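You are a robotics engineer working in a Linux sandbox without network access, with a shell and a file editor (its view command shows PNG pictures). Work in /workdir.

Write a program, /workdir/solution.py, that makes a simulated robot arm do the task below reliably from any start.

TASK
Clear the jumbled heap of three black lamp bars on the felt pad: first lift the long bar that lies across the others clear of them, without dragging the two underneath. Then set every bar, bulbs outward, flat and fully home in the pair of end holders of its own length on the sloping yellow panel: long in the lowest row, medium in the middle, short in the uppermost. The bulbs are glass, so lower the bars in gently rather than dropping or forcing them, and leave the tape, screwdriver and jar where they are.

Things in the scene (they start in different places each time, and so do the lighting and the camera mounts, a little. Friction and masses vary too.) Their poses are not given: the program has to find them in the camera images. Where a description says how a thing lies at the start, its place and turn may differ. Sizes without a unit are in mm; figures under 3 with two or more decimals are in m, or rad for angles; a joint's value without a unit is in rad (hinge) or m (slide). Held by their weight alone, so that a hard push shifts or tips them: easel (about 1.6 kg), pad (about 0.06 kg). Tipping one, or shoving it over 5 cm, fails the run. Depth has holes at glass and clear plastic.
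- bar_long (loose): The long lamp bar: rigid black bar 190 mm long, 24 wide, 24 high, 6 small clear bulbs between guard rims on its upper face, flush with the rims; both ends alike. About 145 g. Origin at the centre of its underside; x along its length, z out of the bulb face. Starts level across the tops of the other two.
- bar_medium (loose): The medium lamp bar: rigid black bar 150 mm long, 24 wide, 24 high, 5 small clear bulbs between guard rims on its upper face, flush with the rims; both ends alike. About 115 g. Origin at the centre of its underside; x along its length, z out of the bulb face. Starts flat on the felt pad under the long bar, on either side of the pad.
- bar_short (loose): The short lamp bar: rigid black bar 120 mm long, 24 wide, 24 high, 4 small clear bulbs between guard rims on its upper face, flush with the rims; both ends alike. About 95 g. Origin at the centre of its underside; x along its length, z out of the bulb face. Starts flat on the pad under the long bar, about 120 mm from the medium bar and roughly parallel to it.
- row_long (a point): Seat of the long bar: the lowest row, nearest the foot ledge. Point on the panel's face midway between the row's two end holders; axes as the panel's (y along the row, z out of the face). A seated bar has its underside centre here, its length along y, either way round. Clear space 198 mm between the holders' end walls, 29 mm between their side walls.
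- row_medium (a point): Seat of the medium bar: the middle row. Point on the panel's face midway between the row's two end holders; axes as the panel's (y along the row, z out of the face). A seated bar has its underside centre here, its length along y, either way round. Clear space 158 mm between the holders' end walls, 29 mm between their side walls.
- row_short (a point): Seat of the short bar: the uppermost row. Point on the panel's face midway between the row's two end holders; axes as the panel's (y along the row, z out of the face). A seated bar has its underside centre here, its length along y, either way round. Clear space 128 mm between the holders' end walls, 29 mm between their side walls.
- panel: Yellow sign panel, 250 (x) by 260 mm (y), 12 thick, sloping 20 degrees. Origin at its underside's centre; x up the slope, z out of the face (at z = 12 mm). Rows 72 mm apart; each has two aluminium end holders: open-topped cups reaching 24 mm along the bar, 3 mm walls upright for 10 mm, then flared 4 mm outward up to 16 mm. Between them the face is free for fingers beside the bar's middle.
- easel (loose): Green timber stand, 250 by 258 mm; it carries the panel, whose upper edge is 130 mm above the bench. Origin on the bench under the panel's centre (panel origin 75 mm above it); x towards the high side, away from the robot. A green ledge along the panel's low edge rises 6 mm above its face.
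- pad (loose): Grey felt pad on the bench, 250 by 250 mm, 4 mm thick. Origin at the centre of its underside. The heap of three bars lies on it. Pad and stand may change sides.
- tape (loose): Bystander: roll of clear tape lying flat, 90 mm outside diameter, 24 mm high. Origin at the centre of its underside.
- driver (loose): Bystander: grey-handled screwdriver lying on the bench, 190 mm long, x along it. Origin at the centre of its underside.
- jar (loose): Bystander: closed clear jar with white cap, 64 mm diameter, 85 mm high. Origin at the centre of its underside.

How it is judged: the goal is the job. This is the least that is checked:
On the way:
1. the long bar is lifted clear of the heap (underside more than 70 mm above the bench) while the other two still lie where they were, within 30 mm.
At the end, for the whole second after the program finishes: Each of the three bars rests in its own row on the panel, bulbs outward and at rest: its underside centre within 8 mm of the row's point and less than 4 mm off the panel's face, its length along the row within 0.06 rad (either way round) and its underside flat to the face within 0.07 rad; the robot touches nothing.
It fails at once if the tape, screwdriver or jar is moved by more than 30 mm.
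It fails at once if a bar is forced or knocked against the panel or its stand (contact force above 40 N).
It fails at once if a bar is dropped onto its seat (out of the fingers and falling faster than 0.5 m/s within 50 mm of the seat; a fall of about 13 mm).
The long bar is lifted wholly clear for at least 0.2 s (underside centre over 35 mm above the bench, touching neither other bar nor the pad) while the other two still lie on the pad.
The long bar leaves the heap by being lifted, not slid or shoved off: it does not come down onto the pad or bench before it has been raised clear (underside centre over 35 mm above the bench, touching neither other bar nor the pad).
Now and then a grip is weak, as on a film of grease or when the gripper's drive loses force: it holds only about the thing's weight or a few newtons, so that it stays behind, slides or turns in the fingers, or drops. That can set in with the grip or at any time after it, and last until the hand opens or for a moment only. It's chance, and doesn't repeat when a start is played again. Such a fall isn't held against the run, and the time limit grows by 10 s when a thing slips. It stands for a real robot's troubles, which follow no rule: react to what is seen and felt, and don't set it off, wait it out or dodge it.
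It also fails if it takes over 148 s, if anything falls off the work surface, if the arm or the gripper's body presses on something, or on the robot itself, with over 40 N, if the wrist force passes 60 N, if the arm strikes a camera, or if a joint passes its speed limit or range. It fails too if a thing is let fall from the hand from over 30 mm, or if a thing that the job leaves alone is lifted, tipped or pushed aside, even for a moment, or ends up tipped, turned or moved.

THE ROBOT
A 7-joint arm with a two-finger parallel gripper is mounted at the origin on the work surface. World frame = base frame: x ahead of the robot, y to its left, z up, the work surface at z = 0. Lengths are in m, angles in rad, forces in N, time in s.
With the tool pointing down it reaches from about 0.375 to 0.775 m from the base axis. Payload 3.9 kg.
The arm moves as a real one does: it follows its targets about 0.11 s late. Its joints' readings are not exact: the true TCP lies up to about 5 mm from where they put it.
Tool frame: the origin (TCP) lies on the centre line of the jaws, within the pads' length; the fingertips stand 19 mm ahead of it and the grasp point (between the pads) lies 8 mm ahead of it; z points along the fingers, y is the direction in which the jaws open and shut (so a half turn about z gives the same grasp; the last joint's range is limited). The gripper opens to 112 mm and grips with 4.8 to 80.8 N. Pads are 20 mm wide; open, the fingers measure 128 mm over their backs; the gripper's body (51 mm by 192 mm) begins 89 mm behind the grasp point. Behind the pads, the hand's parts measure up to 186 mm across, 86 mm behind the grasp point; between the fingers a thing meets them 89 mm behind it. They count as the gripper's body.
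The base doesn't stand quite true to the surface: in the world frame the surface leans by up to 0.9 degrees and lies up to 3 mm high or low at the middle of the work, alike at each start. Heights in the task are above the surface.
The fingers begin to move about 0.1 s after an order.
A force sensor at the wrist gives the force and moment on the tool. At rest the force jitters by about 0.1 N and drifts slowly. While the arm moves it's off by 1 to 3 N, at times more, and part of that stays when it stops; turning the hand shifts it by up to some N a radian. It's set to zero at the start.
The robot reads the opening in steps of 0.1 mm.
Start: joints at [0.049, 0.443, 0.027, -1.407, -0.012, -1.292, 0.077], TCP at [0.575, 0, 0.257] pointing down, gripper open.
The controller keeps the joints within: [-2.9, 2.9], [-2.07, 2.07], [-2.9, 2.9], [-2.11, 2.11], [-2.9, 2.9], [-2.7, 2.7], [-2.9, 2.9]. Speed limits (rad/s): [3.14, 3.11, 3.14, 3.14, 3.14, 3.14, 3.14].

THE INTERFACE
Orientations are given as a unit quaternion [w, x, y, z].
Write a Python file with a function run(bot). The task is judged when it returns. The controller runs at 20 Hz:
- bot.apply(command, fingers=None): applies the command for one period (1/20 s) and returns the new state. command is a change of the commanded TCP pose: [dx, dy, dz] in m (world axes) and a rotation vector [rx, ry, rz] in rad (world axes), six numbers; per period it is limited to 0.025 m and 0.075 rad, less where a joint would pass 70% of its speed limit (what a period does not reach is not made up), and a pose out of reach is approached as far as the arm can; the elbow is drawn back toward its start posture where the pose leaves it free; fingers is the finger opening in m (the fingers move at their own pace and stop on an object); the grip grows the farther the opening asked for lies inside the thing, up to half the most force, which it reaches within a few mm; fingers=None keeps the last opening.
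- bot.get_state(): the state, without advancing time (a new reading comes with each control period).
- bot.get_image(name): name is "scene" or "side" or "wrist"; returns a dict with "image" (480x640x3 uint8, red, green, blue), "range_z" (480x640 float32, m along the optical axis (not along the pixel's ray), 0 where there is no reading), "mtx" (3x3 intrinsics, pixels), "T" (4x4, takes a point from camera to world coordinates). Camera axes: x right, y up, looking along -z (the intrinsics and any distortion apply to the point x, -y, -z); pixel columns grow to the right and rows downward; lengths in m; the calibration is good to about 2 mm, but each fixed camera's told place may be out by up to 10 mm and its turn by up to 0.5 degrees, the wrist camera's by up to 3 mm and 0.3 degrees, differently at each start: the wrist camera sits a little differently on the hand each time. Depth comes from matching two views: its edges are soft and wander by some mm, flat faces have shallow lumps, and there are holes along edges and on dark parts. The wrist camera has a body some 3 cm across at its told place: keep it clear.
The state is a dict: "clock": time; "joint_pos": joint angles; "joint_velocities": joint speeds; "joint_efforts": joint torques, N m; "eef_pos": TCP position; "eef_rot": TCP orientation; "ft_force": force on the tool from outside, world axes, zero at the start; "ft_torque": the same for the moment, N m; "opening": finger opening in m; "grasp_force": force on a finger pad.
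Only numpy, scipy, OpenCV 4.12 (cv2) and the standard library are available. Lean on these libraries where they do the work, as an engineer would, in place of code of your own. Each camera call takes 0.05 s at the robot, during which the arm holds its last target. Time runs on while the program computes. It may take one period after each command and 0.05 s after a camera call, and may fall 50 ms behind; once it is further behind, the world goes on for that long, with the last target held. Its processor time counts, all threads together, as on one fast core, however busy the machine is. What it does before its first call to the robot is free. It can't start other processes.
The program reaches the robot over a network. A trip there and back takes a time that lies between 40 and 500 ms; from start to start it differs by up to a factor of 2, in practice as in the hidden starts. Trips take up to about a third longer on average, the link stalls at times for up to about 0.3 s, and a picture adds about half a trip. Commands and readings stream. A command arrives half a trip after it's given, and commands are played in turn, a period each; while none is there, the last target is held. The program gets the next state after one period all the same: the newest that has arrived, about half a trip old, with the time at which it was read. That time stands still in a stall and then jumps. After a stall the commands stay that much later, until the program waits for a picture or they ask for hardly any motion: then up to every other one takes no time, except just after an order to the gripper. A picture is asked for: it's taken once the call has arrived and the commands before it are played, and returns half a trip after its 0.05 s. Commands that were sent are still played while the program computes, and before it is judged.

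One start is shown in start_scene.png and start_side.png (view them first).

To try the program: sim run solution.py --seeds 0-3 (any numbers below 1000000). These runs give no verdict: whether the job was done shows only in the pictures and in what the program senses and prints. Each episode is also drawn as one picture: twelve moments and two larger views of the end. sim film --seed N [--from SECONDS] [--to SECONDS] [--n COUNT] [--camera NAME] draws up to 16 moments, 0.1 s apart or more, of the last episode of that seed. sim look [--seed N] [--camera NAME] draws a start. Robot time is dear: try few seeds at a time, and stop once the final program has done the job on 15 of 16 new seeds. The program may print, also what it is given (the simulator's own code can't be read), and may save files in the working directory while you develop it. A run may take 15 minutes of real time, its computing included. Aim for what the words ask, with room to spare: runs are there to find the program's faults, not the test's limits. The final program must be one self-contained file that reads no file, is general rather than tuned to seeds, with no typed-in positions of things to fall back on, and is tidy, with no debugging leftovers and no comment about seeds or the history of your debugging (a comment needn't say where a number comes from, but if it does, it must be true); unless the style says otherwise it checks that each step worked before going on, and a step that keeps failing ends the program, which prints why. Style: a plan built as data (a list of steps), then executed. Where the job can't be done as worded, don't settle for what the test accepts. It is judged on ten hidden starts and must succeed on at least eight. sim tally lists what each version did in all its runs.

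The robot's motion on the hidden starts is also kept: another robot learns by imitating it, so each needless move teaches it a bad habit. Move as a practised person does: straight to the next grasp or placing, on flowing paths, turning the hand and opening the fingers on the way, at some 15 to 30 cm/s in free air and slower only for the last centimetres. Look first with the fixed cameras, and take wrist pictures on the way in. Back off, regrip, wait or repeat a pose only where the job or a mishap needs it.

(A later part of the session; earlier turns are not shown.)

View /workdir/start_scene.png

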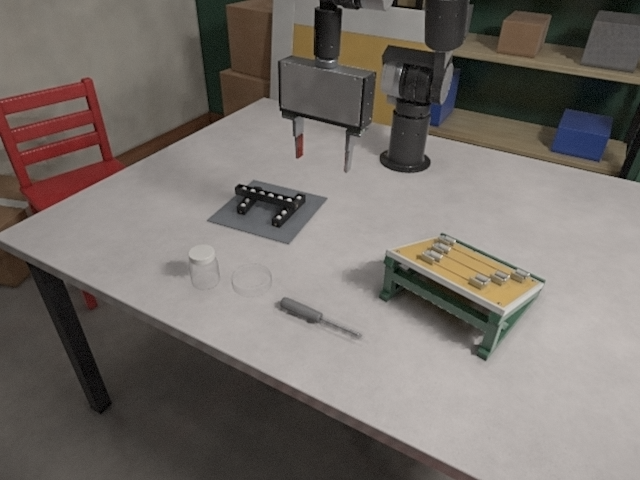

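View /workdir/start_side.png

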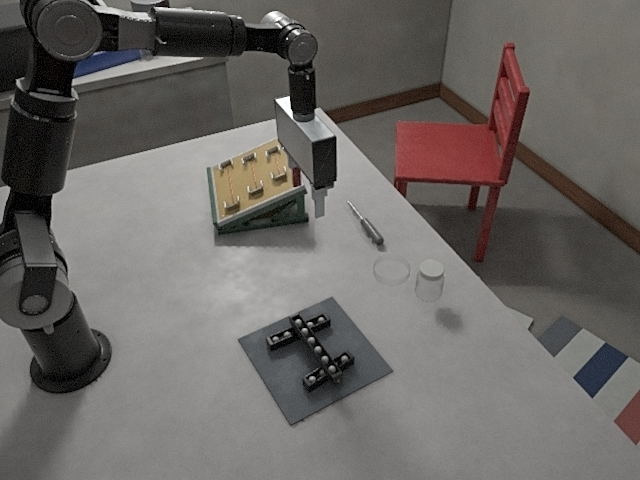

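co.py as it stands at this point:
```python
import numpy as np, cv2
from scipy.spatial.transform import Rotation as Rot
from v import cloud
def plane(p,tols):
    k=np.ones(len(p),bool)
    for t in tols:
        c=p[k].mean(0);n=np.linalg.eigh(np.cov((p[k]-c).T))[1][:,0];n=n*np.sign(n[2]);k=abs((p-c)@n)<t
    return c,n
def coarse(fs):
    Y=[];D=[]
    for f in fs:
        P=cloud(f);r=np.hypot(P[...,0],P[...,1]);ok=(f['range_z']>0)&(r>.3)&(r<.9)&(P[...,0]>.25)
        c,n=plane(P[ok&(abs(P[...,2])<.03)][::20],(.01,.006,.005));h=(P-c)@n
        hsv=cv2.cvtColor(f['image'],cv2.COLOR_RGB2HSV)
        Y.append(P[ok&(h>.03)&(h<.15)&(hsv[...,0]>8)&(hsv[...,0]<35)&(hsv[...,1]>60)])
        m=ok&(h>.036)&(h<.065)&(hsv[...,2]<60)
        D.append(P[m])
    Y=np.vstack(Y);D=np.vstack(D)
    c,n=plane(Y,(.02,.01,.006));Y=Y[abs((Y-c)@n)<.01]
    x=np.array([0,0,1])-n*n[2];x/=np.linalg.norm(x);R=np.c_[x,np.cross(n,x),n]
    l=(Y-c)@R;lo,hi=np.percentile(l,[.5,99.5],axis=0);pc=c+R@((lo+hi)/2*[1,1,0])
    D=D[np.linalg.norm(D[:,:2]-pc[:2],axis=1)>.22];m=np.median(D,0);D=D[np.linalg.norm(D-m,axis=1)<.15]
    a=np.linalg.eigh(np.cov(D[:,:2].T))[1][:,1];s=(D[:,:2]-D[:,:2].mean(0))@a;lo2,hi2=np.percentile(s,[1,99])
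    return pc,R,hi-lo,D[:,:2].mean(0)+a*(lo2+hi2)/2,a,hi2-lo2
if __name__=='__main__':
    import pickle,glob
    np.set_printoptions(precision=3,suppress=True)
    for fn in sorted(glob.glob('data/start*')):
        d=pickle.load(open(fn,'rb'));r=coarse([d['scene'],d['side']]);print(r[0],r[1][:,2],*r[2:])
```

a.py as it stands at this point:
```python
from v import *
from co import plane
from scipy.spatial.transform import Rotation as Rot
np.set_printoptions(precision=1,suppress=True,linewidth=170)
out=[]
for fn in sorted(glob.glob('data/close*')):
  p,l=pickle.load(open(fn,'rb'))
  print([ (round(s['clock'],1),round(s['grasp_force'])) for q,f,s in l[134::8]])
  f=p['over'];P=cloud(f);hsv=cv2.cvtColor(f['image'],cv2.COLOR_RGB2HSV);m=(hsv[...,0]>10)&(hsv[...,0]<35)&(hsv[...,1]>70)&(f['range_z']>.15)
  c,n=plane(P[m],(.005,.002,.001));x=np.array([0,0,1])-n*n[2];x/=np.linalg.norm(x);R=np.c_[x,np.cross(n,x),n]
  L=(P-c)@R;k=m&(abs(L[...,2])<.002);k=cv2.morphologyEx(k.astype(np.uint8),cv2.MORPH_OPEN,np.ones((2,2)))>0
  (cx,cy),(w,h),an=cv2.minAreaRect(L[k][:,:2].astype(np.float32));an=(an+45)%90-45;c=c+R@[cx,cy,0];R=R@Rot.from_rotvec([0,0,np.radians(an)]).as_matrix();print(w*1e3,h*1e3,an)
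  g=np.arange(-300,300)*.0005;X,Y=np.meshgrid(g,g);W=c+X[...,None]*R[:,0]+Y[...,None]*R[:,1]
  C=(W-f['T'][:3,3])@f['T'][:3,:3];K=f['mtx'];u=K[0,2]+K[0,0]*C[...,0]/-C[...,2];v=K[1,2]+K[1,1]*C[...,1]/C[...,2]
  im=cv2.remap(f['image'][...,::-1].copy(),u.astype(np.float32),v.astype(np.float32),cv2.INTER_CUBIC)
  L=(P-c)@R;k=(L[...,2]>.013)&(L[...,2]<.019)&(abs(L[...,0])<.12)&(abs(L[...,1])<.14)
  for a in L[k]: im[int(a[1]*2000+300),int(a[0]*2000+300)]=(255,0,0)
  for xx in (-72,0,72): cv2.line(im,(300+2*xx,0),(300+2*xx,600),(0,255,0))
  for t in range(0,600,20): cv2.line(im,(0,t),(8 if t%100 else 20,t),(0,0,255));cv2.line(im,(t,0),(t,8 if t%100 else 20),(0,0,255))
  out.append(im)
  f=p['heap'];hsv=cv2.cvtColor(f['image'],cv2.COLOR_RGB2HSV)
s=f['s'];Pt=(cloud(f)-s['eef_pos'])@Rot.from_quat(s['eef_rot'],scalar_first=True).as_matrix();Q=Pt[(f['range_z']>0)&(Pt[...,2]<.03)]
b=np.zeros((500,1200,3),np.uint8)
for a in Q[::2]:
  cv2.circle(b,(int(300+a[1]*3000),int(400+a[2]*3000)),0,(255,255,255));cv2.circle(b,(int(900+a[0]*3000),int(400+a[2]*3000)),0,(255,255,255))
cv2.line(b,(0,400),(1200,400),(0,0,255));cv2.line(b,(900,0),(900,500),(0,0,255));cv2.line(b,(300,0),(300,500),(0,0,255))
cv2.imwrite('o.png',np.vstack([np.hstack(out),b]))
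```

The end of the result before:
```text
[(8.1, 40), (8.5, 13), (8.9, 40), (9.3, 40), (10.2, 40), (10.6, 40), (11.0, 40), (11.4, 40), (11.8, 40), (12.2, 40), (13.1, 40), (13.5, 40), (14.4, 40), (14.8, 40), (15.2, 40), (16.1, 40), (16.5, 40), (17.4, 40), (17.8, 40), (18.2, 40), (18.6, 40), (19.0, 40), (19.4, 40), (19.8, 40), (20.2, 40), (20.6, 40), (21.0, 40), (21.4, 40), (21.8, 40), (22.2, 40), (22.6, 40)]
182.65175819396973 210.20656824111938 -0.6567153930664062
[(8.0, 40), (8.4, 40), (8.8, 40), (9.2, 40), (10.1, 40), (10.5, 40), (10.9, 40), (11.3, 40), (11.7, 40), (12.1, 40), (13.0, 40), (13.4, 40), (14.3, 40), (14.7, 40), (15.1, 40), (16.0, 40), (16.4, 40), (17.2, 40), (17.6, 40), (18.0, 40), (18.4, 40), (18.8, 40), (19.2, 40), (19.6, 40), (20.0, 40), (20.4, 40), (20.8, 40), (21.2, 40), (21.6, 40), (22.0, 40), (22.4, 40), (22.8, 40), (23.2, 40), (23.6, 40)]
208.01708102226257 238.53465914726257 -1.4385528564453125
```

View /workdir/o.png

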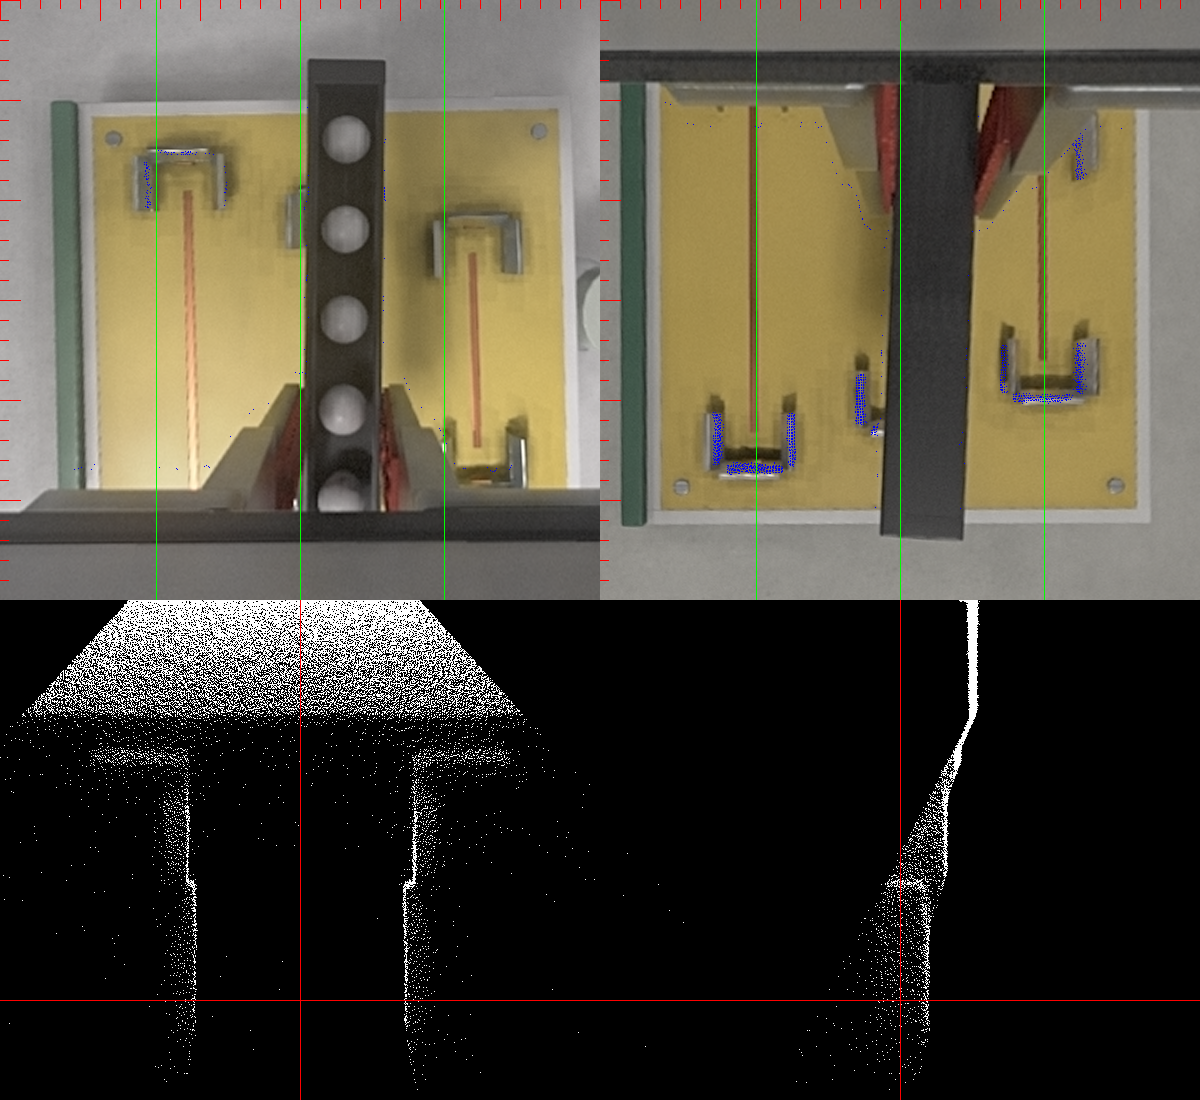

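```bash
cd /workdir; cat > solution.py <<'E'
"""Take three lamp bars off their heap and seat them in the holders of the sloping panel.

The job is a list of steps (PLAN) that run() works through. Every step checks its own result; one
that goes wrong raises Mishap, and REMEDIES names the steps that are put in ahead of the rest.

Poses are 4x4 matrices. A bar's frame lies at the centre of its underside, x along it and z out of
the bulb face. The panel's frame lies at the centre of its face, x up the slope and z out of it.
"""
import itertools
from collections import Counter

import cv2
import numpy as np
from scipy.ndimage import convolve1d, map_coordinates
from scipy.optimize import least_squares, linear_sum_assignment
from scipy.spatial import cKDTree
from scipy.spatial.transform import Rotation

# ---------------------------------------------------------------------------------- the things

LENGTH = {"long": 0.190, "medium": 0.150, "short": 0.120}
BULBS = {"long": 6, "medium": 5, "short": 4}
ROW = {"long": -0.072, "medium": 0.0, "short": 0.072}  # up the slope from the panel's centre
SIDE = 0.024                                           # a bar's width and height
RIM, CAP, FLOOR = 0.003, 0.008, 0.008                  # walls of the trough round the bulbs
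BULB_RADIUS, BULB_INSET = 0.0075, 0.024
PANEL_HALF = np.array([0.125, 0.130])
YELLOW_HALF = np.array([0.119, 0.124])                 # the face inside its white border
HOLDER_HEIGHT = 0.016

# ------------------------------------------------------------------------------------ the robot

PERIOD = 0.05
FINGERTIP = 0.019                    # ahead of the TCP
WIDE, AJAR = 0.112, 0.046            # finger openings
FIRM, LIGHT = 0.018, 0.0236          # openings asked for to carry a bar and to seat it
FAST, NEAR, SLOW, CREEP = 0.26, 0.15, 0.05, 0.005
TURN_RATE = 1.15
WRIST_RANGE = 2.55                   # the hand's turn away from the arm's own direction
GRIP_DEPTH = 0.017                   # fingertips below a bar's top
LOOK_HEIGHT = 0.10                   # TCP above a bar for the picture before the grasp
HOVER = 0.040                        # a bar above its seat for the picture before seating
CARRY_HEIGHT = 0.100                 # a carried bar's underside above the bench
TOUCH, BUMP = 2.5, 15.0              # forces that count as a touch and as a collision
TIME_LIMIT = 140.0
MAX_MISHAPS = 6                      # for each bar

UP = np.array([0.0, 0.0, 1.0])


class Mishap(Exception):
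    """A step did not work; kind is a key of REMEDIES."""

    def __init__(self, kind, why):
        super().__init__(why)
        self.kind = kind


# ------------------------------------------------------------------------------------- geometry

def unit(v):
    return v / np.linalg.norm(v)


def pose(position=(0, 0, 0), rotvec=(0, 0, 0)):
    T = np.eye(4)
    T[:3, :3] = cv2.Rodrigues(np.array(rotvec, float))[0]
    T[:3, 3] = position
    return T


def shift(x=0.0, y=0.0, z=0.0):
    return pose((x, y, z))


def frame(origin, x, z):
    """The pose with this z axis and its x axis as near to x as can be."""
    z = unit(z)
    x = unit(x - z * (x @ z))
    T = np.eye(4)
    T[:3] = np.c_[x, np.cross(z, x), z, origin]
    return T


def inverse(T):
    return np.linalg.inv(T)


def to_local(T, points):
    return (points - T[:3, 3]) @ T[:3, :3]


def to_world(T, points):
    return points @ T[:3, :3].T + T[:3, 3]


HALF_TURN = pose(rotvec=(0, 0, np.pi))
FACE_DOWN = pose(rotvec=(np.pi, 0, 0))


def box_distance(points, centre, half):
    """Signed distance to an axis-aligned box."""
    d = np.abs(points - centre) - half
    return np.linalg.norm(np.maximum(d, 0), axis=-1) + np.minimum(d.max(axis=-1), 0)


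def fit_plane(points, start, tolerances):
    """Fit a plane to the points ever closer to it, beginning with the xy plane of start."""
    T = start
    for tolerance in tolerances:
        near = points[np.abs(to_local(T, points)[:, 2]) < tolerance].astype(float)
        if len(near) < 50:
            return None
        centre = near.mean(axis=0)
        normal = np.linalg.eigh(np.cov(near.T))[1][:, 0]
        normal *= np.sign(normal[2])
        T = frame(T[:3, 3] + normal * ((centre - T[:3, 3]) @ normal), T[:3, 0], normal)
    return T


def thin(points, cell):
    """One point for each occupied cube of a grid."""
    keys = np.floor(points / cell).astype(np.int64) @ [1 << 40, 1 << 20, 1]
    return points[np.unique(keys, return_index=True)[1]].astype(float)


# ------------------------------------------------------------------------ models of the things

def bulb_places(name):
    reach = LENGTH[name] / 2 - BULB_INSET
    return np.linspace(-reach, reach, BULBS[name])


def block_distance(name, points):
    """Signed distance to a bar's outline, for points in its frame."""
    return box_distance(points, (0, 0, SIDE / 2), (LENGTH[name] / 2, SIDE / 2, SIDE / 2))


def bar_distance(name, points):
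    """Signed distance to a bar with its trough and bulbs, for points in its frame."""
    trough = box_distance(points, (0, 0, FLOOR + SIDE), (LENGTH[name] / 2 - CAP, SIDE / 2 - RIM, SIDE))
    along = np.abs(points[:, :1] - bulb_places(name)).min(axis=1)
    bulbs = np.sqrt(along ** 2 + points[:, 1] ** 2 + (points[:, 2] - SIDE + BULB_RADIUS) ** 2) - BULB_RADIUS
    return np.minimum(np.maximum(block_distance(name, points), -trough), bulbs)


def seat_pose(panel, name):
    return panel @ pose((ROW[name], 0, 0), (0, 0, np.pi / 2))


def is_seated(panel, name, bar):
    offset = inverse(seat_pose(panel, name)) @ bar
    return (np.linalg.norm(offset[:2, 3]) < 0.007 and abs(offset[2, 3]) < 0.003
            and abs(offset[1, 0]) < 0.05 and abs(offset[2, 0]) < 0.035 and offset[2, 2] > 0.99)


def on_easel(panel, points):
    """Which points belong to the stand, the panel or its holders."""
    x, y, z = to_local(panel, points).T
    mask = (np.abs(x) < PANEL_HALF[0] + 0.016) & (np.abs(y) < PANEL_HALF[1] + 0.006) & (z < 0.005)
    for name, length in LENGTH.items():
        across, along = np.abs(x - ROW[name]), np.abs(y) - length / 2
        cup = (across < 0.025) & (along > -0.024) & (along < 0.015) & (z < HOLDER_HEIGHT + 0.003)
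        mask |= cup & ((across > 0.0135) | (along > 0.003))
    return mask


def easel_shell(panel, height):
    """Points that wrap the easel: a lid at this height over the face, and a skirt under its edge."""
    x, y = np.meshgrid(np.linspace(-PANEL_HALF[0] - 0.012, PANEL_HALF[0], 19),
                       np.linspace(-PANEL_HALF[1], PANEL_HALF[1], 19))
    lid = to_world(panel, np.stack([x, y, np.full_like(x, height)], axis=-1))
    edge = np.vstack([lid[0], lid[-1], lid[:, 0], lid[:, -1]])
    return np.vstack([lid.reshape(-1, 3)] + [edge * (1, 1, share) for share in (0.2, 0.4, 0.6, 0.8)])


def hand_distance(points, opening):
    """Distance to the fingers and the gripper's body, for points in the tool frame."""
    folded = np.stack([points[..., 0], np.abs(points[..., 1]), points[..., 2]], axis=-1)
    boxes = [((0, opening / 2 + 0.004, -0.010), (0.010, 0.004, 0.029)),
             ((0, opening / 2 + 0.008, -0.060), (0.016, 0.008, 0.021)),
             ((0, 0, -0.178), (0.026, 0.096, 0.100))]
    return np.min([box_distance(folded, centre, half) for centre, half in boxes], axis=0)


# ----------------------------------------------------------------------------------- perception

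class View:
    """One camera picture, with the world point of every pixel."""

    def __init__(self, picture):
        self.rgb, self.depth = picture["image"], picture["range_z"]
        self.K, self.T = picture["mtx"], picture["T"]
        self.hue, self.saturation, self.value = cv2.split(cv2.cvtColor(self.rgb, cv2.COLOR_RGB2HSV))
        rows, columns = self.depth.shape
        x = ((np.arange(columns) - self.K[0, 2]) / self.K[0, 0]).astype(np.float32)
        y = ((self.K[1, 2] - np.arange(rows)) / self.K[1, 1]).astype(np.float32)
        rays = cv2.merge([x * self.depth, y[:, None] * self.depth, -self.depth])
        self.points = cv2.transform(rays, self.T[:3])
        reach = cv2.magnitude(self.points[..., 0], self.points[..., 1])
        self.valid = (self.depth > 0) & (reach > 0.25) & (reach < 0.95) & (self.points[..., 0] > 0.15)
        self.valid &= (self.points[..., 2] > -0.03) & (self.points[..., 2] < 0.22)

    def sample(self, image, points, order=1):
        """The image's values where these world points appear; 0 outside the picture."""
        x, y, z = np.moveaxis(to_local(self.T, points), -1, 0)
        pixels = [self.K[1, 2] + self.K[1, 1] * y / z, self.K[0, 2] - self.K[0, 0] * x / z]
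        return map_coordinates(image, pixels, order=order, output=np.float32)

    def sees(self, points, tolerance):
        """Which of these world points lie on the surface that the camera sees."""
        return np.abs(self.sample(self.depth, points, 0) + to_local(self.T, points)[..., 2]) < tolerance

    def yellow_points(self):
        return self.points[self.valid & (self.hue > 8) & (self.hue < 36) & (self.saturation > 60)]

    def bench(self):
        return fit_plane(self.points[::4, ::4][self.valid[::4, ::4]], np.eye(4), (0.025, 0.010, 0.005, 0.003))

    def raised_points(self, bench, height):
        """The points higher than this above the bench, and which of them are dark like a bar."""
        level = cv2.transform(self.points, inverse(bench)[2:3])
        on_bench = self.value[::4, ::4][(self.valid & (np.abs(level) < height))[::4, ::4]]
        limit = 0.55 * np.percentile(on_bench, 85) if len(on_bench) else 100
        mask = self.valid & (level > height)
        value, saturation = self.value[mask], self.saturation[mask].astype(float)
        return self.points[mask], (value < limit) & (saturation * value / 255 < 16)


def rough_panel(view):
    """The panel's pose from the yellow patch in a distant view, and how far off its size is."""
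    points = view.yellow_points()
    points = points[(points[:, 2] > 0.02) & (points[:, 2] < 0.16)]
    if len(points) < 300:
        return np.inf, None
    centre = np.median(points, axis=0)
    points = points[np.linalg.norm(points - centre, axis=1) < 0.22]
    plane = fit_plane(points, shift(*centre), (0.08, 0.02, 0.01))
    if plane is None:
        return np.inf, None
    plane = frame(plane[:3, 3], UP, plane[:3, 2])
    local = to_local(plane, points)
    local = local[np.abs(local[:, 2]) < 0.01]
    low, high = np.percentile(local[:, :2], (0.3, 99.7), axis=0)
    return np.abs(high - low - 2 * YELLOW_HALF).sum(), plane @ shift(*(low + high) / 2)


def measure_panel(view, guess):
    """The panel's pose: its plane from depth, its place in the plane from the yellow face's edges."""
    points = view.yellow_points()[::7]
    points = points[(np.abs(to_local(guess, points)[:, :2]) < YELLOW_HALF).all(axis=1)]
    panel = fit_plane(points, guess, (0.025, 0.006, 0.003, 0.002))
    if panel is None:
        return None
    yellowness = view.saturation * ((view.hue > 5) & (view.hue < 42))
    normals = np.repeat([(1, 0), (-1, 0), (0, 1), (0, -1)], 40, axis=0)
    stations = normals * YELLOW_HALF + np.abs(normals[:, ::-1]) * np.tile(np.linspace(-0.11, 0.11, 40), 4)[:, None]
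    for span in (0.028, 0.005):
        steps = np.arange(-span, span, 0.0005)
        flat = stations[:, None] + steps[:, None] * normals[:, None]
        probes = to_world(panel, np.dstack([flat, np.zeros(flat.shape[:2])]))
        profile = view.sample(yellowness, probes)
        clear = view.sees(probes, 0.004)
        drop = (profile[:, :-8] - profile[:, 8:]) * (clear[:, :-8] & clear[:, 8:] & clear[:, 4:-4])
        good = drop.max(axis=1) > 30
        if good[:80].sum() < 12 or good[80:].sum() < 8:
            return None
        weight = np.maximum(drop - 0.6 * drop.max(axis=1, keepdims=True), 0)
        weight *= np.abs(np.arange(drop.shape[1]) - drop.argmax(axis=1)[:, None]) <= 6
        found = (weight[good] @ steps[4:-4]) / weight[good].sum(axis=1)
        n, s = normals[good], stations[good]
        effect = np.c_[n, n[:, 1] * s[:, 0] - n[:, 0] * s[:, 1]]
        move = np.zeros(3)
        for scale in (span / 5, span / 10):
            move = least_squares(lambda m: effect @ m - found, move, jac=lambda m: effect.copy(),
                                 loss="cauchy", f_scale=scale, gtol=None, max_nfev=15).x
        panel = panel @ pose((move[0], move[1], 0), (0, 0, move[2]))
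    agree = np.abs(effect @ move - found) < 0.0015
    return panel if agree.mean() > 0.6 else None


def find_rods(points, count, radius=0.017):
    """Split points into straight rods, fullest first. Gives each one's length and pose as a bar."""
    random = np.random.default_rng(0)
    points = thin(points, 0.004)
    rods = []
    while len(rods) < count and len(points) > 25:
        some = points[random.permutation(len(points))[:500]]
        a, b = some[random.integers(len(some), size=(2, 400))]
        span = np.linalg.norm(b - a, axis=1)
        pairs = np.flatnonzero((span > 0.04) & (span < 0.2) & (np.abs(b - a)[:, 2] < 0.75 * span))[:150]
        if not len(pairs):
            break
        middles, axes = (a + b)[pairs] / 2, (b - a)[pairs] / span[pairs, None]
        offsets = some - middles[:, None]
        along = np.einsum("ijk,ik->ij", offsets, axes)
        votes = ((offsets ** 2).sum(axis=2) - along ** 2 < (0.85 * radius) ** 2) & (np.abs(along) < 0.11)
        members = some[votes[votes.sum(axis=1).argmax()]]
        for _ in range(3):
            centre = members.mean(axis=0)
            axis = np.linalg.eigh(np.cov(members.T))[1][:, 2]
            along = (points - centre) @ axis
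            across = np.linalg.norm(points - centre - np.outer(along, axis), axis=1)
            run = np.sort(along[across < radius])
            run = max(np.split(run, np.flatnonzero(np.diff(run) > 0.05) + 1), key=len)
            members = points[(across < radius) & (along >= run[0]) & (along <= run[-1])]
            if len(members) < 20:
                return rods
        low, high = run[2], run[-3]
        rod = frame(centre + axis * (low + high) / 2, axis, UP - axis * axis[2])
        top = np.percentile(to_local(rod, members)[:, 2], 90)
        rods.append((high - low, rod @ shift(z=top - SIDE)))
        points = points[(across > radius + 0.004) | (along < low - 0.01) | (along > high + 0.01)]
    return rods


def fit_bar(name, points, guess, distance=bar_distance):
    """Fit a bar's shape to the points near a guess. Gives the pose and the share of points on it."""
    middle = shift(z=SIDE / 2)
    bar, share = guess, 0.0
    for margin, scale in ((0.008, 0.002), (0.002, 0.0008)):
        local = to_local(bar, points)
        local = local[block_distance(name, local) < margin]
        if len(local) < 150:
            return bar, 0.0
        local = local[::1 + len(local) // 900]

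        def moved(m):
            return middle @ pose(m[:3], m[3:]) @ shift(z=-SIDE / 2)

        fit = least_squares(lambda m: distance(name, to_local(moved(m), local)), np.zeros(6), loss="cauchy",
                            f_scale=scale, x_scale=(1, 1, 1, 60, 15, 15), ftol=1e-3, gtol=None, max_nfev=10)
        bar, share = bar @ moved(fit.x), np.mean(np.abs(fit.fun) < 0.0015)
    return bar, share


def bulbs_show(view, name, bar):
    """Whether bright bulbs appear on the face of a bar that this pose takes for the bulb face."""
    places = bulb_places(name)
    spots = to_world(bar, np.array([(x, 0, SIDE - 0.003) for x in places]))
    gaps = to_world(bar, np.array([(x, 0, SIDE - 0.003) for x in (places[1:] + places[:-1]) / 2]))
    seen = view.sees(spots, 0.012)
    between = seen[1:] | seen[:-1]
    if seen.sum() < 2:
        return False
    return np.median(view.sample(view.value, spots[seen])) > 1.5 * np.median(view.sample(view.value, gaps[between]))


# --------------------------------------------------------------------------------------- motion

def coordinates(T):
    """A tool pose as position, tilt from the vertical (two numbers) and turn about its own axis."""
    back = -T[:3, 2]
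    axis = np.cross(UP, back)
    tilt = axis / np.sinc(np.arccos(np.clip(back[2], -1, 1)) / np.pi)
    upright = pose(rotvec=-tilt) @ T
    bearing = np.arctan2(T[1, 3], T[0, 3])
    turn = (np.arctan2(upright[1, 0], upright[0, 0]) - bearing + np.pi) % (2 * np.pi) - np.pi
    return np.r_[T[:3, 3], tilt[:2], bearing + turn]


def tool_pose(q):
    return pose(q[:3], (q[3], q[4], 0)) @ pose(rotvec=(0, 0, q[5])) @ FACE_DOWN


class Arm:
    """Streams smooth paths to the robot and keeps its newest state."""

    def __init__(self, bot):
        self.bot = bot
        self.state = bot.get_state()
        self.q = coordinates(self.measured())
        self.stride = np.zeros(6)
        self.watch = None  # called after every period; it may raise Mishap

    def measured(self):
        return pose(self.state["eef_pos"], Rotation.from_quat(np.roll(self.state["eef_rot"], -1)).as_rotvec())

    def target(self):
        return tool_pose(self.q)

    def turn_to(self, T):
        """How far the hand has to turn to reach this pose; infinite beyond the last joint's range."""
        turn = coordinates(T)[5]
        return abs(turn - self.q[5]) if abs(turn - np.arctan2(T[1, 3], T[0, 3])) < WRIST_RANGE else np.inf

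    def send(self, q, fingers=None):
        turn = Rotation.from_matrix(tool_pose(q)[:3, :3] @ self.target()[:3, :3].T).as_rotvec()
        self.state = self.bot.apply(np.r_[q[:3] - self.q[:3], turn], fingers)
        self.stride, self.q = q - self.q, q

    def step(self, q, fingers=None):
        self.send(q, fingers)
        if self.watch:
            self.watch()

    def brake(self):
        for share in (0.8, 0.7, 0.5, 0.0):
            self.send(self.q + share * self.stride)

    def wait(self, until, seconds, fingers=None):
        """Hold still until a condition on the state is met; False if it is not met in time."""
        for _ in range(round(seconds / PERIOD)):
            self.step(self.q, fingers)
            if until(self.state):
                return True
        return False

    def path(self, legs):
        """Samples of straight legs (pose, speed), with corners, start and stop rounded off."""
        knots, times = [self.q], [0.0]
        for T, speed in legs:
            q = coordinates(T)
            change = q - knots[-1]
            times.append(times[-1] + max(np.linalg.norm(change[:3]) / speed,
                                         np.linalg.norm(change[3:]) / TURN_RATE, 1e-3))
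            knots.append(q)
        window = np.hanning(11)[1:-1]
        clock = PERIOD * np.arange(-3, np.ceil(times[-1] / PERIOD) + 5)
        straight = np.array([np.interp(clock, times, column) for column in np.transpose(knots)]).T
        return convolve1d(straight, window / window.sum(), axis=0, mode="nearest")

    def move(self, legs, fingers=None, fingers_after=0.0, until=None):
        """Follow the legs, ordering the fingers on the way. True if the condition stopped it."""
        for i, q in enumerate(self.path(legs)):
            self.step(q, fingers if i * PERIOD >= fingers_after else None)
            if until and until(self.state):
                return True
        return False

    def resynchronise(self):
        """Adopt the measured pose as the target if the arm has not got to where it was sent."""
        def arrived(_):
            error = coordinates(self.measured()) - self.q
            return np.linalg.norm(error[:3]) < 0.005 and np.linalg.norm(error[3:]) < 0.03

        self.state = self.bot.get_state()
        if arrived(None) or self.wait(arrived, 1.0):
            return True
        self.q = coordinates(self.measured())
        return False


# -------------------------------------------------------------------------------------- the job

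class Job:
    """What is known of the scene, and the steps that a plan can name."""

    def __init__(self, bot):
        self.bot, self.arm = bot, Arm(bot)
        self.arm.watch = self.check_feel
        self.camera = None    # the wrist camera in the tool frame
        self.bench = self.panel = None
        self.clutter = None   # what the fixed cameras saw at the start, apart from the heap
        self.bars = {}        # last known pose of each bar
        self.seated = set()
        self.grip = None      # tool pose for the next grasp, and the opening to come in with
        self.held = None      # the bar in the hand: its name and its pose in the tool frame
        self.close_in = False  # the fingers are among things and must leave along their own axis

    # ---- senses

    def check_feel(self):
        state = self.arm.state
        if np.linalg.norm(state["ft_force"]) > BUMP + 15:
            raise Mishap("bumped", "the hand met something")
        if self.held:
            name, bar = self.held
            if state["opening"] < SIDE - 0.003:
                self.held = None
                raise Mishap("lost", "the bar slipped out of the fingers")
            self.bars[name] = self.arm.measured() @ bar

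    def wrist_view(self):
        """A wrist picture without the hand in it, and the tool's pose when it was taken."""
        view = View(self.bot.get_image("wrist"))
        self.arm.resynchronise()
        if self.camera is None:
            self.camera = inverse(self.arm.measured()) @ view.T
        tool = view.T @ inverse(self.camera)
        x, y, z = cv2.split(cv2.transform(view.points, inverse(tool)[:3]))
        finger = (np.abs(x) < 0.016) & (np.abs(y) > self.arm.state["opening"] / 2 - 0.003) & (z < FINGERTIP + 0.004)
        hand = (view.depth > 0) & (finger | (z < -0.045))
        view.valid &= cv2.dilate(hand.astype(np.uint8), np.ones((9, 9), np.uint8)) == 0
        return view, tool

    def loose_points(self, view):
        """The points of a wrist view that stand on the bench or the easel, and the dark ones of them."""
        points, dark = view.raised_points(self.bench, 0.009)
        loose = ~on_easel(self.panel, points)
        return points[loose], points[loose & dark]

    def distant_points(self, views):
        """Dark points on the bench or the easel in the fixed views, levelled to the wrist's bench."""
        clouds = []
        for view in views:
            bench = view.bench()
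            if bench is not None:
                points, dark = view.raised_points(bench, 0.013)
                clouds.append(to_world(self.bench, to_local(bench, points[dark])))
        points = thin(np.vstack(clouds), 0.003)
        return points[hand_distance(to_local(self.arm.measured(), points), self.arm.state["opening"]) > 0.02]

    def fixed_views(self):
        return [View(picture) for picture in [self.bot.get_image(name) for name in ("scene", "side")]]

    # ---- ways

    def travel(self, goal, fingers=None, floor=0.0):
        """Fly to a tool pose in one sweep: out along the fingers, then over whatever is in the way."""
        legs, start = [], self.arm.target()
        if self.close_in:
            start = start @ shift(z=-0.055)
            legs.append((start, NEAR))
        a, b = coordinates(start), coordinates(goal)
        shell = easel_shell(self.panel, SIDE)
        for rise in np.arange(0.0, 0.16, 0.015):
            vias = [a + share * (b - a) for share in (0.3, 0.75)]
            for via in vias:
                via[2] = max(via[2], floor) + rise
            if all(self.clearance(tool_pose(p + share * (q - p)), shell, fingers or WIDE) > 0.010
                   for p, q in zip([a] + vias, vias + [b]) for share in (0.25, 0.5, 0.75)):
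                break
        else:
            vias = [np.r_[q[:2], max(a[2], b[2], self.panel[2, 3] + 0.13), q[3:]] for q in (a, b)]
        legs += [(tool_pose(q), FAST) for q in vias + [b]]
        after, self.close_in = (0.6 if self.close_in else 0.0), False
        self.arm.move(legs, fingers, after)

    def clearance(self, tool, points, opening):
        local = to_local(tool, points)
        if not self.held:
            return hand_distance(local, opening).min()
        name, bar = self.held
        return min(hand_distance(local, SIDE).min(), block_distance(name, to_local(bar, local)).min())

    def nearer_way_round(self, bar, tool_for):
        """Of a bar pose and its half turn, the one whose tool pose needs less turning of the hand."""
        return min((bar, bar @ HALF_TURN), key=lambda T: self.arm.turn_to(tool_for(T)))

    def choose_grip(self, name, bar, points, depth):
        """The grasp across a bar, as near its middle and as square to it as its surroundings allow."""
        if bar[2, 2] > np.cos(0.09):
            top = bar @ shift(z=SIDE)
            bar = frame(top[:3, 3], bar[:3, 0], self.bench[:3, 2]) @ shift(z=-SIDE)
        tips = shift(z=SIDE - depth) @ FACE_DOWN
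        bar = self.nearer_way_round(bar, lambda T: T @ tips)
        local = to_local(bar, points)
        others = points[(block_distance(name, local) > 0.004) & (np.linalg.norm(local, axis=1) < 0.2)]
        others = np.vstack([thin(others, 0.004), easel_shell(self.panel, -0.002)])
        best = -np.inf, None
        for roll, pitch, along, opening in itertools.product(
                (0, 0.25, -0.25), (0, 0.35, -0.35), (0, 0.012, -0.012, 0.024, -0.024), (AJAR, 0.036)):
            lean = pose((0, 0, -0.01 * abs(pitch)), (roll, pitch, 0))
            tool = bar @ shift(x=along) @ tips @ shift(z=-0.006) @ lean @ shift(z=0.006 - FINGERTIP)
            room = hand_distance(to_local(tool, others), opening).min()
            if room > best[0] + 0.001:
                best = room, (tool, opening)
            if best[0] > 0.004:
                break
        if best[0] < 0.0005:
            raise Mishap("unseen", "there is no room for the fingers beside the bar")
        return best[1]

    # ---- steps

    def survey(self, _):
        """Find the bench, the panel and the long bar from where the arm starts."""
        views = self.fixed_views()
        self.bench = self.wrist_view()[0].bench()
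        misfit, self.panel = min((rough_panel(view) for view in views), key=lambda found: found[0])
        if self.bench is None or misfit > 0.08:
            raise Mishap("blind", "the bench or the yellow panel is not in sight")
        points = self.distant_points(views)
        height = to_local(self.bench, points)[:, 2]
        apart = np.abs(to_local(self.panel, points)[:, :2]).max(axis=1) > 0.18
        rods = find_rods(points[apart & (height > 0.034) & (height < 0.07)], 2, 0.022)
        if not rods or max(length for length, _ in rods) < 0.12:
            raise Mishap("blind", "the long bar is not in sight")
        self.bars["long"] = max(rods, key=lambda rod: rod[0])[1]
        self.clutter = cKDTree(points[np.linalg.norm(points - self.bars["long"][:3, 3], axis=1) > 0.16])

    def approach(self, name):
        """Come in over a bar, measure it with the wrist camera and choose the grasp."""
        guess = self.bars[name]
        level = frame(guess[:3, 3], guess[:3, 0], UP)
        vantage = shift(-0.03, 0, SIDE + LOOK_HEIGHT) @ FACE_DOWN
        goal = self.nearer_way_round(level, lambda T: T @ vantage) @ vantage
        opening = WIDE if len(self.bars) < len(LENGTH) else 0.07
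        while self.clearance(goal, easel_shell(self.panel, SIDE), opening) < 0.02:
            goal = shift(z=0.015) @ goal
        self.travel(goal, opening)
        view, _ = self.wrist_view()
        points, dark = self.loose_points(view)
        dark = dark[np.linalg.norm(dark - guess[:3, 3], axis=1) < 0.24]
        rods = [rod for length, rod in find_rods(dark, 4) if abs(length - LENGTH[name]) < 0.014]
        if not rods:
            raise Mishap("unseen", "the bar is not where it was expected")
        rod = min(rods, key=lambda T: np.linalg.norm(T[:3, 3] - guess[:3, 3]))
        bar, share = fit_bar(name, points, rod)
        if share < 0.6 or not bulbs_show(view, name, bar):
            self.bars[name] = rod
            raise Mishap("unseen", "the bar does not lie bulbs up")
        self.bars[name] = bar
        self.note_the_rest(dark[block_distance(name, to_local(bar, dark)) > 0.004], bar)
        if is_seated(self.panel, name, bar):
            self.seated.add(name)
        else:
            self.grip = self.choose_grip(name, bar, points, GRIP_DEPTH)

    def note_the_rest(self, points, top_bar):
        """Note where the bars under the top one lie; the longer rod is the longer bar."""
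        unknown = [name for name in LENGTH if name not in self.bars]
        if unknown:
            rods = find_rods(points[np.linalg.norm(points - top_bar[:3, 3], axis=1) < 0.16], len(unknown))
            for name, (_, rod) in zip(unknown, sorted(rods, key=lambda rod: -rod[0])):
                self.bars[name] = rod

    def search(self, name):
        """Look for the loose bars with all cameras, and tell them apart by length and last place."""
        if self.close_in:
            self.travel(self.arm.target() @ shift(z=-0.08), AJAR)
        points = self.distant_points(self.fixed_views())
        points = points[self.clutter.query(points)[0] > 0.009]
        view, _ = self.wrist_view()
        points = np.vstack([points, self.loose_points(view)[1]])
        for done in self.seated:
            points = points[block_distance(done, to_local(seat_pose(self.panel, done), points)) > 0.012]
        rods = [rod for rod in find_rods(points, 5, 0.021) if rod[0] > 0.06]
        names = [other for other in LENGTH if other not in self.seated]
        cost = np.zeros((len(names), len(rods)))
        for (i, other), (j, (length, rod)) in itertools.product(enumerate(names), enumerate(rods)):
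            moved = np.linalg.norm(rod[:2, 3] - self.bars.get(other, rod)[:2, 3])
            cost[i, j] = abs(length - LENGTH[other]) + 0.25 * min(moved, 0.3)
        found = {names[i]: rods[j][1] for i, j in zip(*linear_sum_assignment(cost))}
        self.bars.update(found)
        if name not in found:
            raise Mishap("unseen", "the bar is nowhere to be seen")

    def grasp(self, name):
        """Go down round the bar and close on it."""
        tool, opening = self.grip
        self.close_in = True
        self.arm.move([(tool @ shift(z=-0.05), NEAR), (tool @ shift(z=-0.02), NEAR), (tool, 1.5 * SLOW)], opening)
        self.arm.wait(lambda state: state["grasp_force"] > 20 or state["opening"] < SIDE - 0.003, 1.5, FIRM)
        if abs(self.arm.state["opening"] - SIDE) > 0.002 or self.arm.state["grasp_force"] < 20:
            raise Mishap("lost", "the fingers have no firm hold of the bar")
        bar = inverse(tool) @ self.bars[name]
        if bar[0, 0] < 0:
            bar = bar @ HALF_TURN
        self.held = name, bar

    def carry(self, name):
        """Lift the bar straight off and bring it over its seat."""
        reach = shift(z=HOVER) @ inverse(self.held[1])
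        seat = self.nearer_way_round(seat_pose(self.panel, name), lambda T: T @ reach)
        floor = to_world(self.bench, np.r_[self.arm.q[:2], CARRY_HEIGHT + self.held[1][2, 3]])[2]
        self.travel(seat @ reach, floor=floor)

    def measure_held(self, name, view, tool):
        """The pose of the bar in the tool frame, from the end of it that the wrist camera sees."""
        points, dark = self.loose_points(view)
        dark = to_local(tool, dark)
        dark = dark[(np.abs(dark[:, 1]) < 0.017) & (to_local(inverse(tool) @ self.panel, dark)[:, 2] > 0.003)]
        rods = find_rods(dark, 1)
        if not rods:
            return None
        length, rod = rods[0]
        axis = rod[:3, 0] * np.sign(rod[0, 0])
        guess = frame(rod[:3, 3] + axis * (length - LENGTH[name]) / 2, axis, np.cross(axis, (0, -1, 0)))
        local = to_local(guess, dark)
        guess = guess @ shift(z=np.percentile(local[np.abs(local[:, 2]) < 0.05, 2], 92) - SIDE)
        bar, share = fit_bar(name, to_local(tool, points), guess)
        if share < 0.6 or not bulbs_show(view, name, tool @ bar):
            return None
        middle = (bar @ shift(z=SIDE / 2))[:3, 3]
        return frame(middle, bar[:3, 0], np.cross(bar[:3, 0], (0, -1, 0))) @ shift(z=-SIDE / 2)

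    def seat(self, name):
        """Measure bar and panel in one picture, lower the bar until it touches home, and let go."""
        view, tool = self.wrist_view()
        self.check_feel()
        panel = measure_panel(view, self.panel)
        if panel is None:
            raise Mishap("unseated", "the panel's edges cannot be made out")
        self.panel = panel
        bar = self.measure_held(name, view, tool)
        if bar is None:
            raise Mishap("unseated", "the bar cannot be made out in the hand")
        self.held = name, bar
        seat = self.nearer_way_round(seat_pose(panel, name), lambda T: T @ inverse(bar))

        def tool_at(height):
            return seat @ shift(z=height) @ inverse(bar)

        rest = self.arm.state["ft_force"]

        def pressed(force):
            return lambda state: (state["ft_force"] - rest) @ seat[:3, 2] > force

        self.close_in = True
        touched = (self.arm.move([(tool_at(HOLDER_HEIGHT + 0.006), 1.5 * SLOW), (tool_at(0.002), 0.7 * SLOW)],
                                 LIGHT, until=pressed(2 * TOUCH))
                   or self.arm.move([(tool_at(-0.003), CREEP)], until=pressed(TOUCH))
                   or self.arm.wait(pressed(TOUCH), 0.8))
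        gap = (inverse(seat) @ self.arm.measured() @ bar)[2, 3]
        if not touched or gap > 0.003:
            raise Mishap("unseated", f"the bar does not come to rest on its seat (gap {1000 * gap:.0f} mm)")
        self.let_go(tool_at(gap), AJAR)
        self.seated.add(name)

    def let_go(self, tool, opening):
        """Ease off to this pose while the fingers open."""
        self.held = None
        self.arm.move([(tool, SLOW)], opening)

    def release(self, _):
        """Open fingers that have lost their bar."""
        self.held = None
        self.arm.move([(self.arm.target(), SLOW)], AJAR)

    def inspect(self, _):
        """Draw back from the panel and see that every bar is home."""
        above = self.arm.target() @ shift(z=-0.10)
        self.close_in = False
        self.arm.move([(above, NEAR)])
        view, _ = self.wrist_view()
        panel = measure_panel(view, self.panel)
        self.panel = self.panel if panel is None else panel
        points, _ = self.loose_points(view)
        for name in LENGTH:
            bar, share = fit_bar(name, points, seat_pose(self.panel, name))
            if share < 0.6 or not is_seated(self.panel, name, bar) or not bulbs_show(view, name, bar):
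                self.seated.discard(name)
        if len(self.seated) < len(LENGTH):
            raise Mishap("astray", "not home: " + ", ".join(set(LENGTH) - self.seated))


# ------------------------------------------------------------------------------------- the plan

TRANSFER = ("approach", "grasp", "carry", "seat")
PLAN = [("survey", None)] + [(action, name) for name in LENGTH for action in TRANSFER] + [("inspect", None)]

# The steps that replace what is left of a bar's steps after each kind of mishap.
REMEDIES = {
    "blind": ("survey",),
    "lost": ("release",) + TRANSFER,
    "unseen": ("search",) + TRANSFER,
    "unseated": ("carry", "seat"),
    "bumped": ("release",) + TRANSFER,
    "astray": TRANSFER,
}


def run(bot):
    job, steps, mishaps = Job(bot), list(PLAN), Counter()
    while steps:
        action, name = steps.pop(0)
        if name in job.seated:
            continue
        try:
            getattr(job, action)(name)
        except Mishap as mishap:
            job.arm.brake()
            mishaps[name] += 1
            print(f"{job.arm.state['clock']:.1f} s, {action} {name or 'all'}: {mishap}")
            if mishaps[name] > MAX_MISHAPS or job.arm.state["clock"] > TIME_LIMIT:
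                print("Giving up: this keeps failing.")
                return
            if mishap.kind == "astray":
                steps = [(a, bar) for bar in LENGTH for a in REMEDIES["astray"]] + [(action, name)]
            else:
                steps = [(a, name) for a in REMEDIES[mishap.kind]] + [s for s in steps if s[1] != name or not name]
    print("All three bars are seated.")
E
cat > off.py <<'E'
import pickle,glob,time,numpy as np,solution as S
from solution import *
np.set_printoptions(precision=4,suppress=True,linewidth=170)
class Bot:
    def __init__(s,pics,st): s.p=pics;s.s=st
    def get_state(s): return s.s
    def get_image(s,n): return s.p[n]
    def apply(s,c,f=None): return s.s
def show(T): return np.r_[T[:3,3]*1000,Rotation.from_matrix(T[:3,:3]).as_euler('xyz',degrees=True)].round(1)
if __name__=='__main__':
  jobs=[]
  for fn in sorted(glob.glob('data/start*')):
    d=pickle.load(open(fn,'rb'));j=Job(Bot(d,d['s']));t=time.process_time();j.survey(None);print('survey',time.process_time()-t,show(j.panel),show(j.bars['long']),show(j.bench))
    for n in ('scene','side'): r=rough_panel(View(d[n]));print('   ',n,r[0],show(r[1]))
    p=measure_panel(j.wrist_view()[0],j.panel);print('    wrist',p is not None and show(p));jobs.append(j)
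  for fn,j in zip(sorted(glob.glob('data/close*')),(jobs[0],jobs[3])):
    p,l=pickle.load(open(fn,'rb'));p0=j.panel
    for k in ('heap','over','short','medium','long'):
        j.bot.p={'wrist':p[k]};j.bot.s=p[k]['s'];j.arm.state=p[k]['s'];j.arm.q=p[k]['q']
        t=time.process_time();v,tool=j.wrist_view();t1=time.process_time()-t
        if k=='heap':
            j.travel=lambda *a,**k:0
            t=time.process_time();j.approach('long');print(time.process_time()-t,{n:show(b) for n,b in j.bars.items()},show(j.grip[0]),j.grip[1])
            pts,dark=j.loose_points(v);print([(round(L,3)) for L,r in find_rods(dark,4)])
            for n in LENGTH: b,s=fit_bar(n,pts,j.bars[n]);print(n,show(b),s,bulbs_show(v,n,b))
        else:
            P=measure_panel(v,p0);t2=time.process_time()-t;j.panel=P;h=j.measure_held('long',v,tool);print(k,round(t1,3),round(t2,3),round(time.process_time()-t,3),show(P),h is not None and show(h))
E
OMP_NUM_THREADS=1 python3 off.py
```

```text
survey 0.04428828600000001 [ 621.6 -213.3   77.3    0.   -20.    -0.6] [616.7 243.8  25.1   0.   -1.  107.7] [ 0.1 -0.1  6.2  0.9  0.8  0. ]
    scene 0.02168083002756771 [ 618.5 -207.3   74.1    0.   -19.6    0.8]
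    side 0.00742320535416352 [ 621.6 -213.3   77.3    0.   -20.    -0.6]
    wrist [ 616.7 -205.8   80.6    0.7  -19.2   -2.7]
survey 0.039890329 [ 599.  -270.8   74.7    0.   -19.3  -10.4] [608.9 277.4  28.    0.    0.6 -97.7] [ 0.1 -0.1  8.7  1.   0.9  0. ]
    scene 0.013717064665316109 [ 593.  -273.7   79.6   -0.   -20.6   -6.7]
    side 0.0045841561008791165 [ 599.  -270.8   74.7    0.   -19.3  -10.4]
    wrist [ 590.3 -273.    81.8    0.6  -19.1   -9.9]
survey 0.0389633920000001 [542.2 305.4  87.5   0.  -19.2  -8.7] [ 634.3 -218.1   19.6    0.     0.9  -92.4] [ 0.  -0.   4.   0.3  0.7  0. ]
    scene 0.01091380581436796 [542.2 305.4  87.5   0.  -19.2  -8.7]
    side 0.013728796241211483 [542.8 302.2  95.5  -0.  -21.1  -8.3]
    wrist [539.5 298.7  85.5   0.4 -19.2 -13.2]
survey 0.03602626099999995 [568.8 231.7  80.   -0.  -19.9   9.8] [ 509.1 -238.6   17.1    0.    -0.8 -138.9] [ 0.1 -0.1  5.8  0.8  0.9  0. ]
    scene 0.03347812757228569 [569.8 223.1  99.9   0.  -19.2  12.6]
    side 0.029101987951434705 [568.8 231.7  80.   -0.  -19.9   9.8]
    wrist [573.6 224.7  86.1   1.  -19.4   6.1]
0.05812091899999994 {'long': array([613. , 249.7,  28.7,   1.5,  -0.8, 108.6]), 'medium': array([ 613.2,  314.3,    4.1,    0. ,   -0.2, -177.3]), 'short': array([612.2, 193.3,   1.6,   0. ,   0.3, 179.8])} [613.7 249.5  54.7 179.5   1.1 -71.4] 0.046
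[np.float64(0.203), np.float64(0.157), np.float64(0.128), np.float64(0.137)]
long [613.1 249.8  28.6   1.9  -1.  108.7] 0.9316628701594533 True
medium [ 613.9  317.3    5.3    0.4   -0.5 -175.5] 0.8488700564971752 True
short [ 612.1  195.6    4.2   -3.8   -0.6 -179.7] 0.7821380243572396 False
over 0.009 0.017 0.047 [ 620.1 -202.2   80.3    1.   -19.3   -2.9] [ 16.9  -1.8  26.1 180.   -0.5   0.2]
short 0.008 0.018 0.049 [ 620.9 -202.4   80.7    1.   -19.3   -2.9] [ 16.8  -1.8  26.  180.   -0.5   0.2]
medium 0.008 0.017 0.047 [ 620.2 -202.2   80.5    1.   -19.3   -2.8] [  16.9   -1.5   26.1 -180.    -0.5   -0.3]
long 0.008 0.017 0.045 [ 620.2 -202.1   80.4    1.   -19.3   -2.8] [ 16.8  -1.7  26.  180.   -0.5   0. ]
Traceback (most recent call last):
  File "/workdir/off.py", line 23, in <module>
    t=time.process_time();j.approach('long');print(time.process_time()-t,{n:show(b) for n,b in j.bars.items()},show(j.grip[0]),j.grip[1])
                          ~~~~~~~~~~^^^^^^^^
  File "/workdir/solution.py", line 598, in approach
    raise Mishap("unseen", "the bar is not where it was expected")
solution.Mishap: the bar is not where it was expected
```

```bash
cd /workdir; python3 - <<'E'
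s=open('solution.py').read()
old=s[s.index("        low, high = run[2], run[-3]"):s.index("        points = points[(across > radius + 0.004)")]
new='''        rod = frame(centre, axis, UP - axis * axis[2])
        local = to_local(rod, members)
        top = np.percentile(local[:, 2], 90)
        low, high = np.percentile(local[local[:, 2] > top - 0.6 * radius, 0], (0.5, 99.5))
        rods.append((high - low, rod @ shift((low + high) / 2, 0, top - SIDE)))
'''
s=s.replace(old,new).replace("(along < low - 0.01) | (along > high + 0.01)","(along < low - 0.005) | (along > high + 0.005)")
open('solution.py','w').write(s)
E
OMP_NUM_THREADS=1 python3 off.py | tail -18
```

```text
0.05091870800000009 {'long': array([613.1, 249.7,  28.4,   2.5,  -0.7, 108.2]), 'medium': array([ 613.1,  313.6,    4. ,    0. ,   -0.3, -177. ]), 'short': array([ 612.7,  193.8,    1.6,    0. ,    0.3, -179.1])} [614.2 249.7  54.4 179.5   1.1 -71.8] 0.046
[np.float64(0.192), np.float64(0.154), np.float64(0.124), np.float64(0.136)]
long [613.1 249.7  28.5   2.6  -0.9 108.3] 0.9430523917995444 True
medium [ 614.2  314.4    5.1    0.5   -0.6 -175.5] 0.7804878048780488 True
short [ 612.   195.8    4.2   -4.9   -0.5 -179.9] 0.7937584803256446 False
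over 0.006 0.016 0.045 [ 620.1 -202.2   80.3    1.   -19.3   -2.9] [ 16.9  -1.8  26.1 180.   -0.5   0.2]
short 0.006 0.015 0.043 [ 620.9 -202.4   80.7    1.   -19.3   -2.9] [ 16.8  -1.8  26.  180.   -0.5   0.2]
medium 0.005 0.015 0.043 [ 620.2 -202.2   80.5    1.   -19.3   -2.8] [  16.9   -1.5   26.1 -180.    -0.5   -0.3]
long 0.005 0.015 0.039 [ 620.2 -202.1   80.4    1.   -19.3   -2.8] [  16.9   -1.6   26.  -180.    -0.6   -0.1]
0.047380804 {'long': array([ 511.4, -240.2,   21.7,   -3.6,   -0.1, -139.1]), 'medium': array([ 491.7, -292.3,   -5. ,    0. ,   -1.8,  157. ]), 'short': array([ 534.3, -174.3,   -3.9,    0. ,   -1.7,  156. ])} [ 512.4 -241.4   47.6 -178.8    0.2   40.9] 0.046
[np.float64(0.196), np.float64(0.154), np.float64(0.125), np.float64(0.169)]
long [ 511.3 -240.2   21.7   -4.4   -0.1 -139. ] 0.9175627240143369 True
medium [ 492.2 -291.1   -2.8   -4.4   -1.3  156.5] 0.8224414303329223 True
short [ 534.3 -175.1   -1.5    2.4   -1.2  157.9] 0.8230593607305936 True
over 0.004 0.012 0.052 [577.  220.9  86.1   0.6 -19.3   6.4] False
short 0.004 0.013 0.048 [576.8 221.1  86.5   0.6 -19.3   6.5] False
medium 0.004 0.013 0.054 [577.  221.1  86.3   0.6 -19.3   6.4] False
long 0.003 0.012 0.05 [577.4 220.9  86.2   0.6 -19.3   6.4] False
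```

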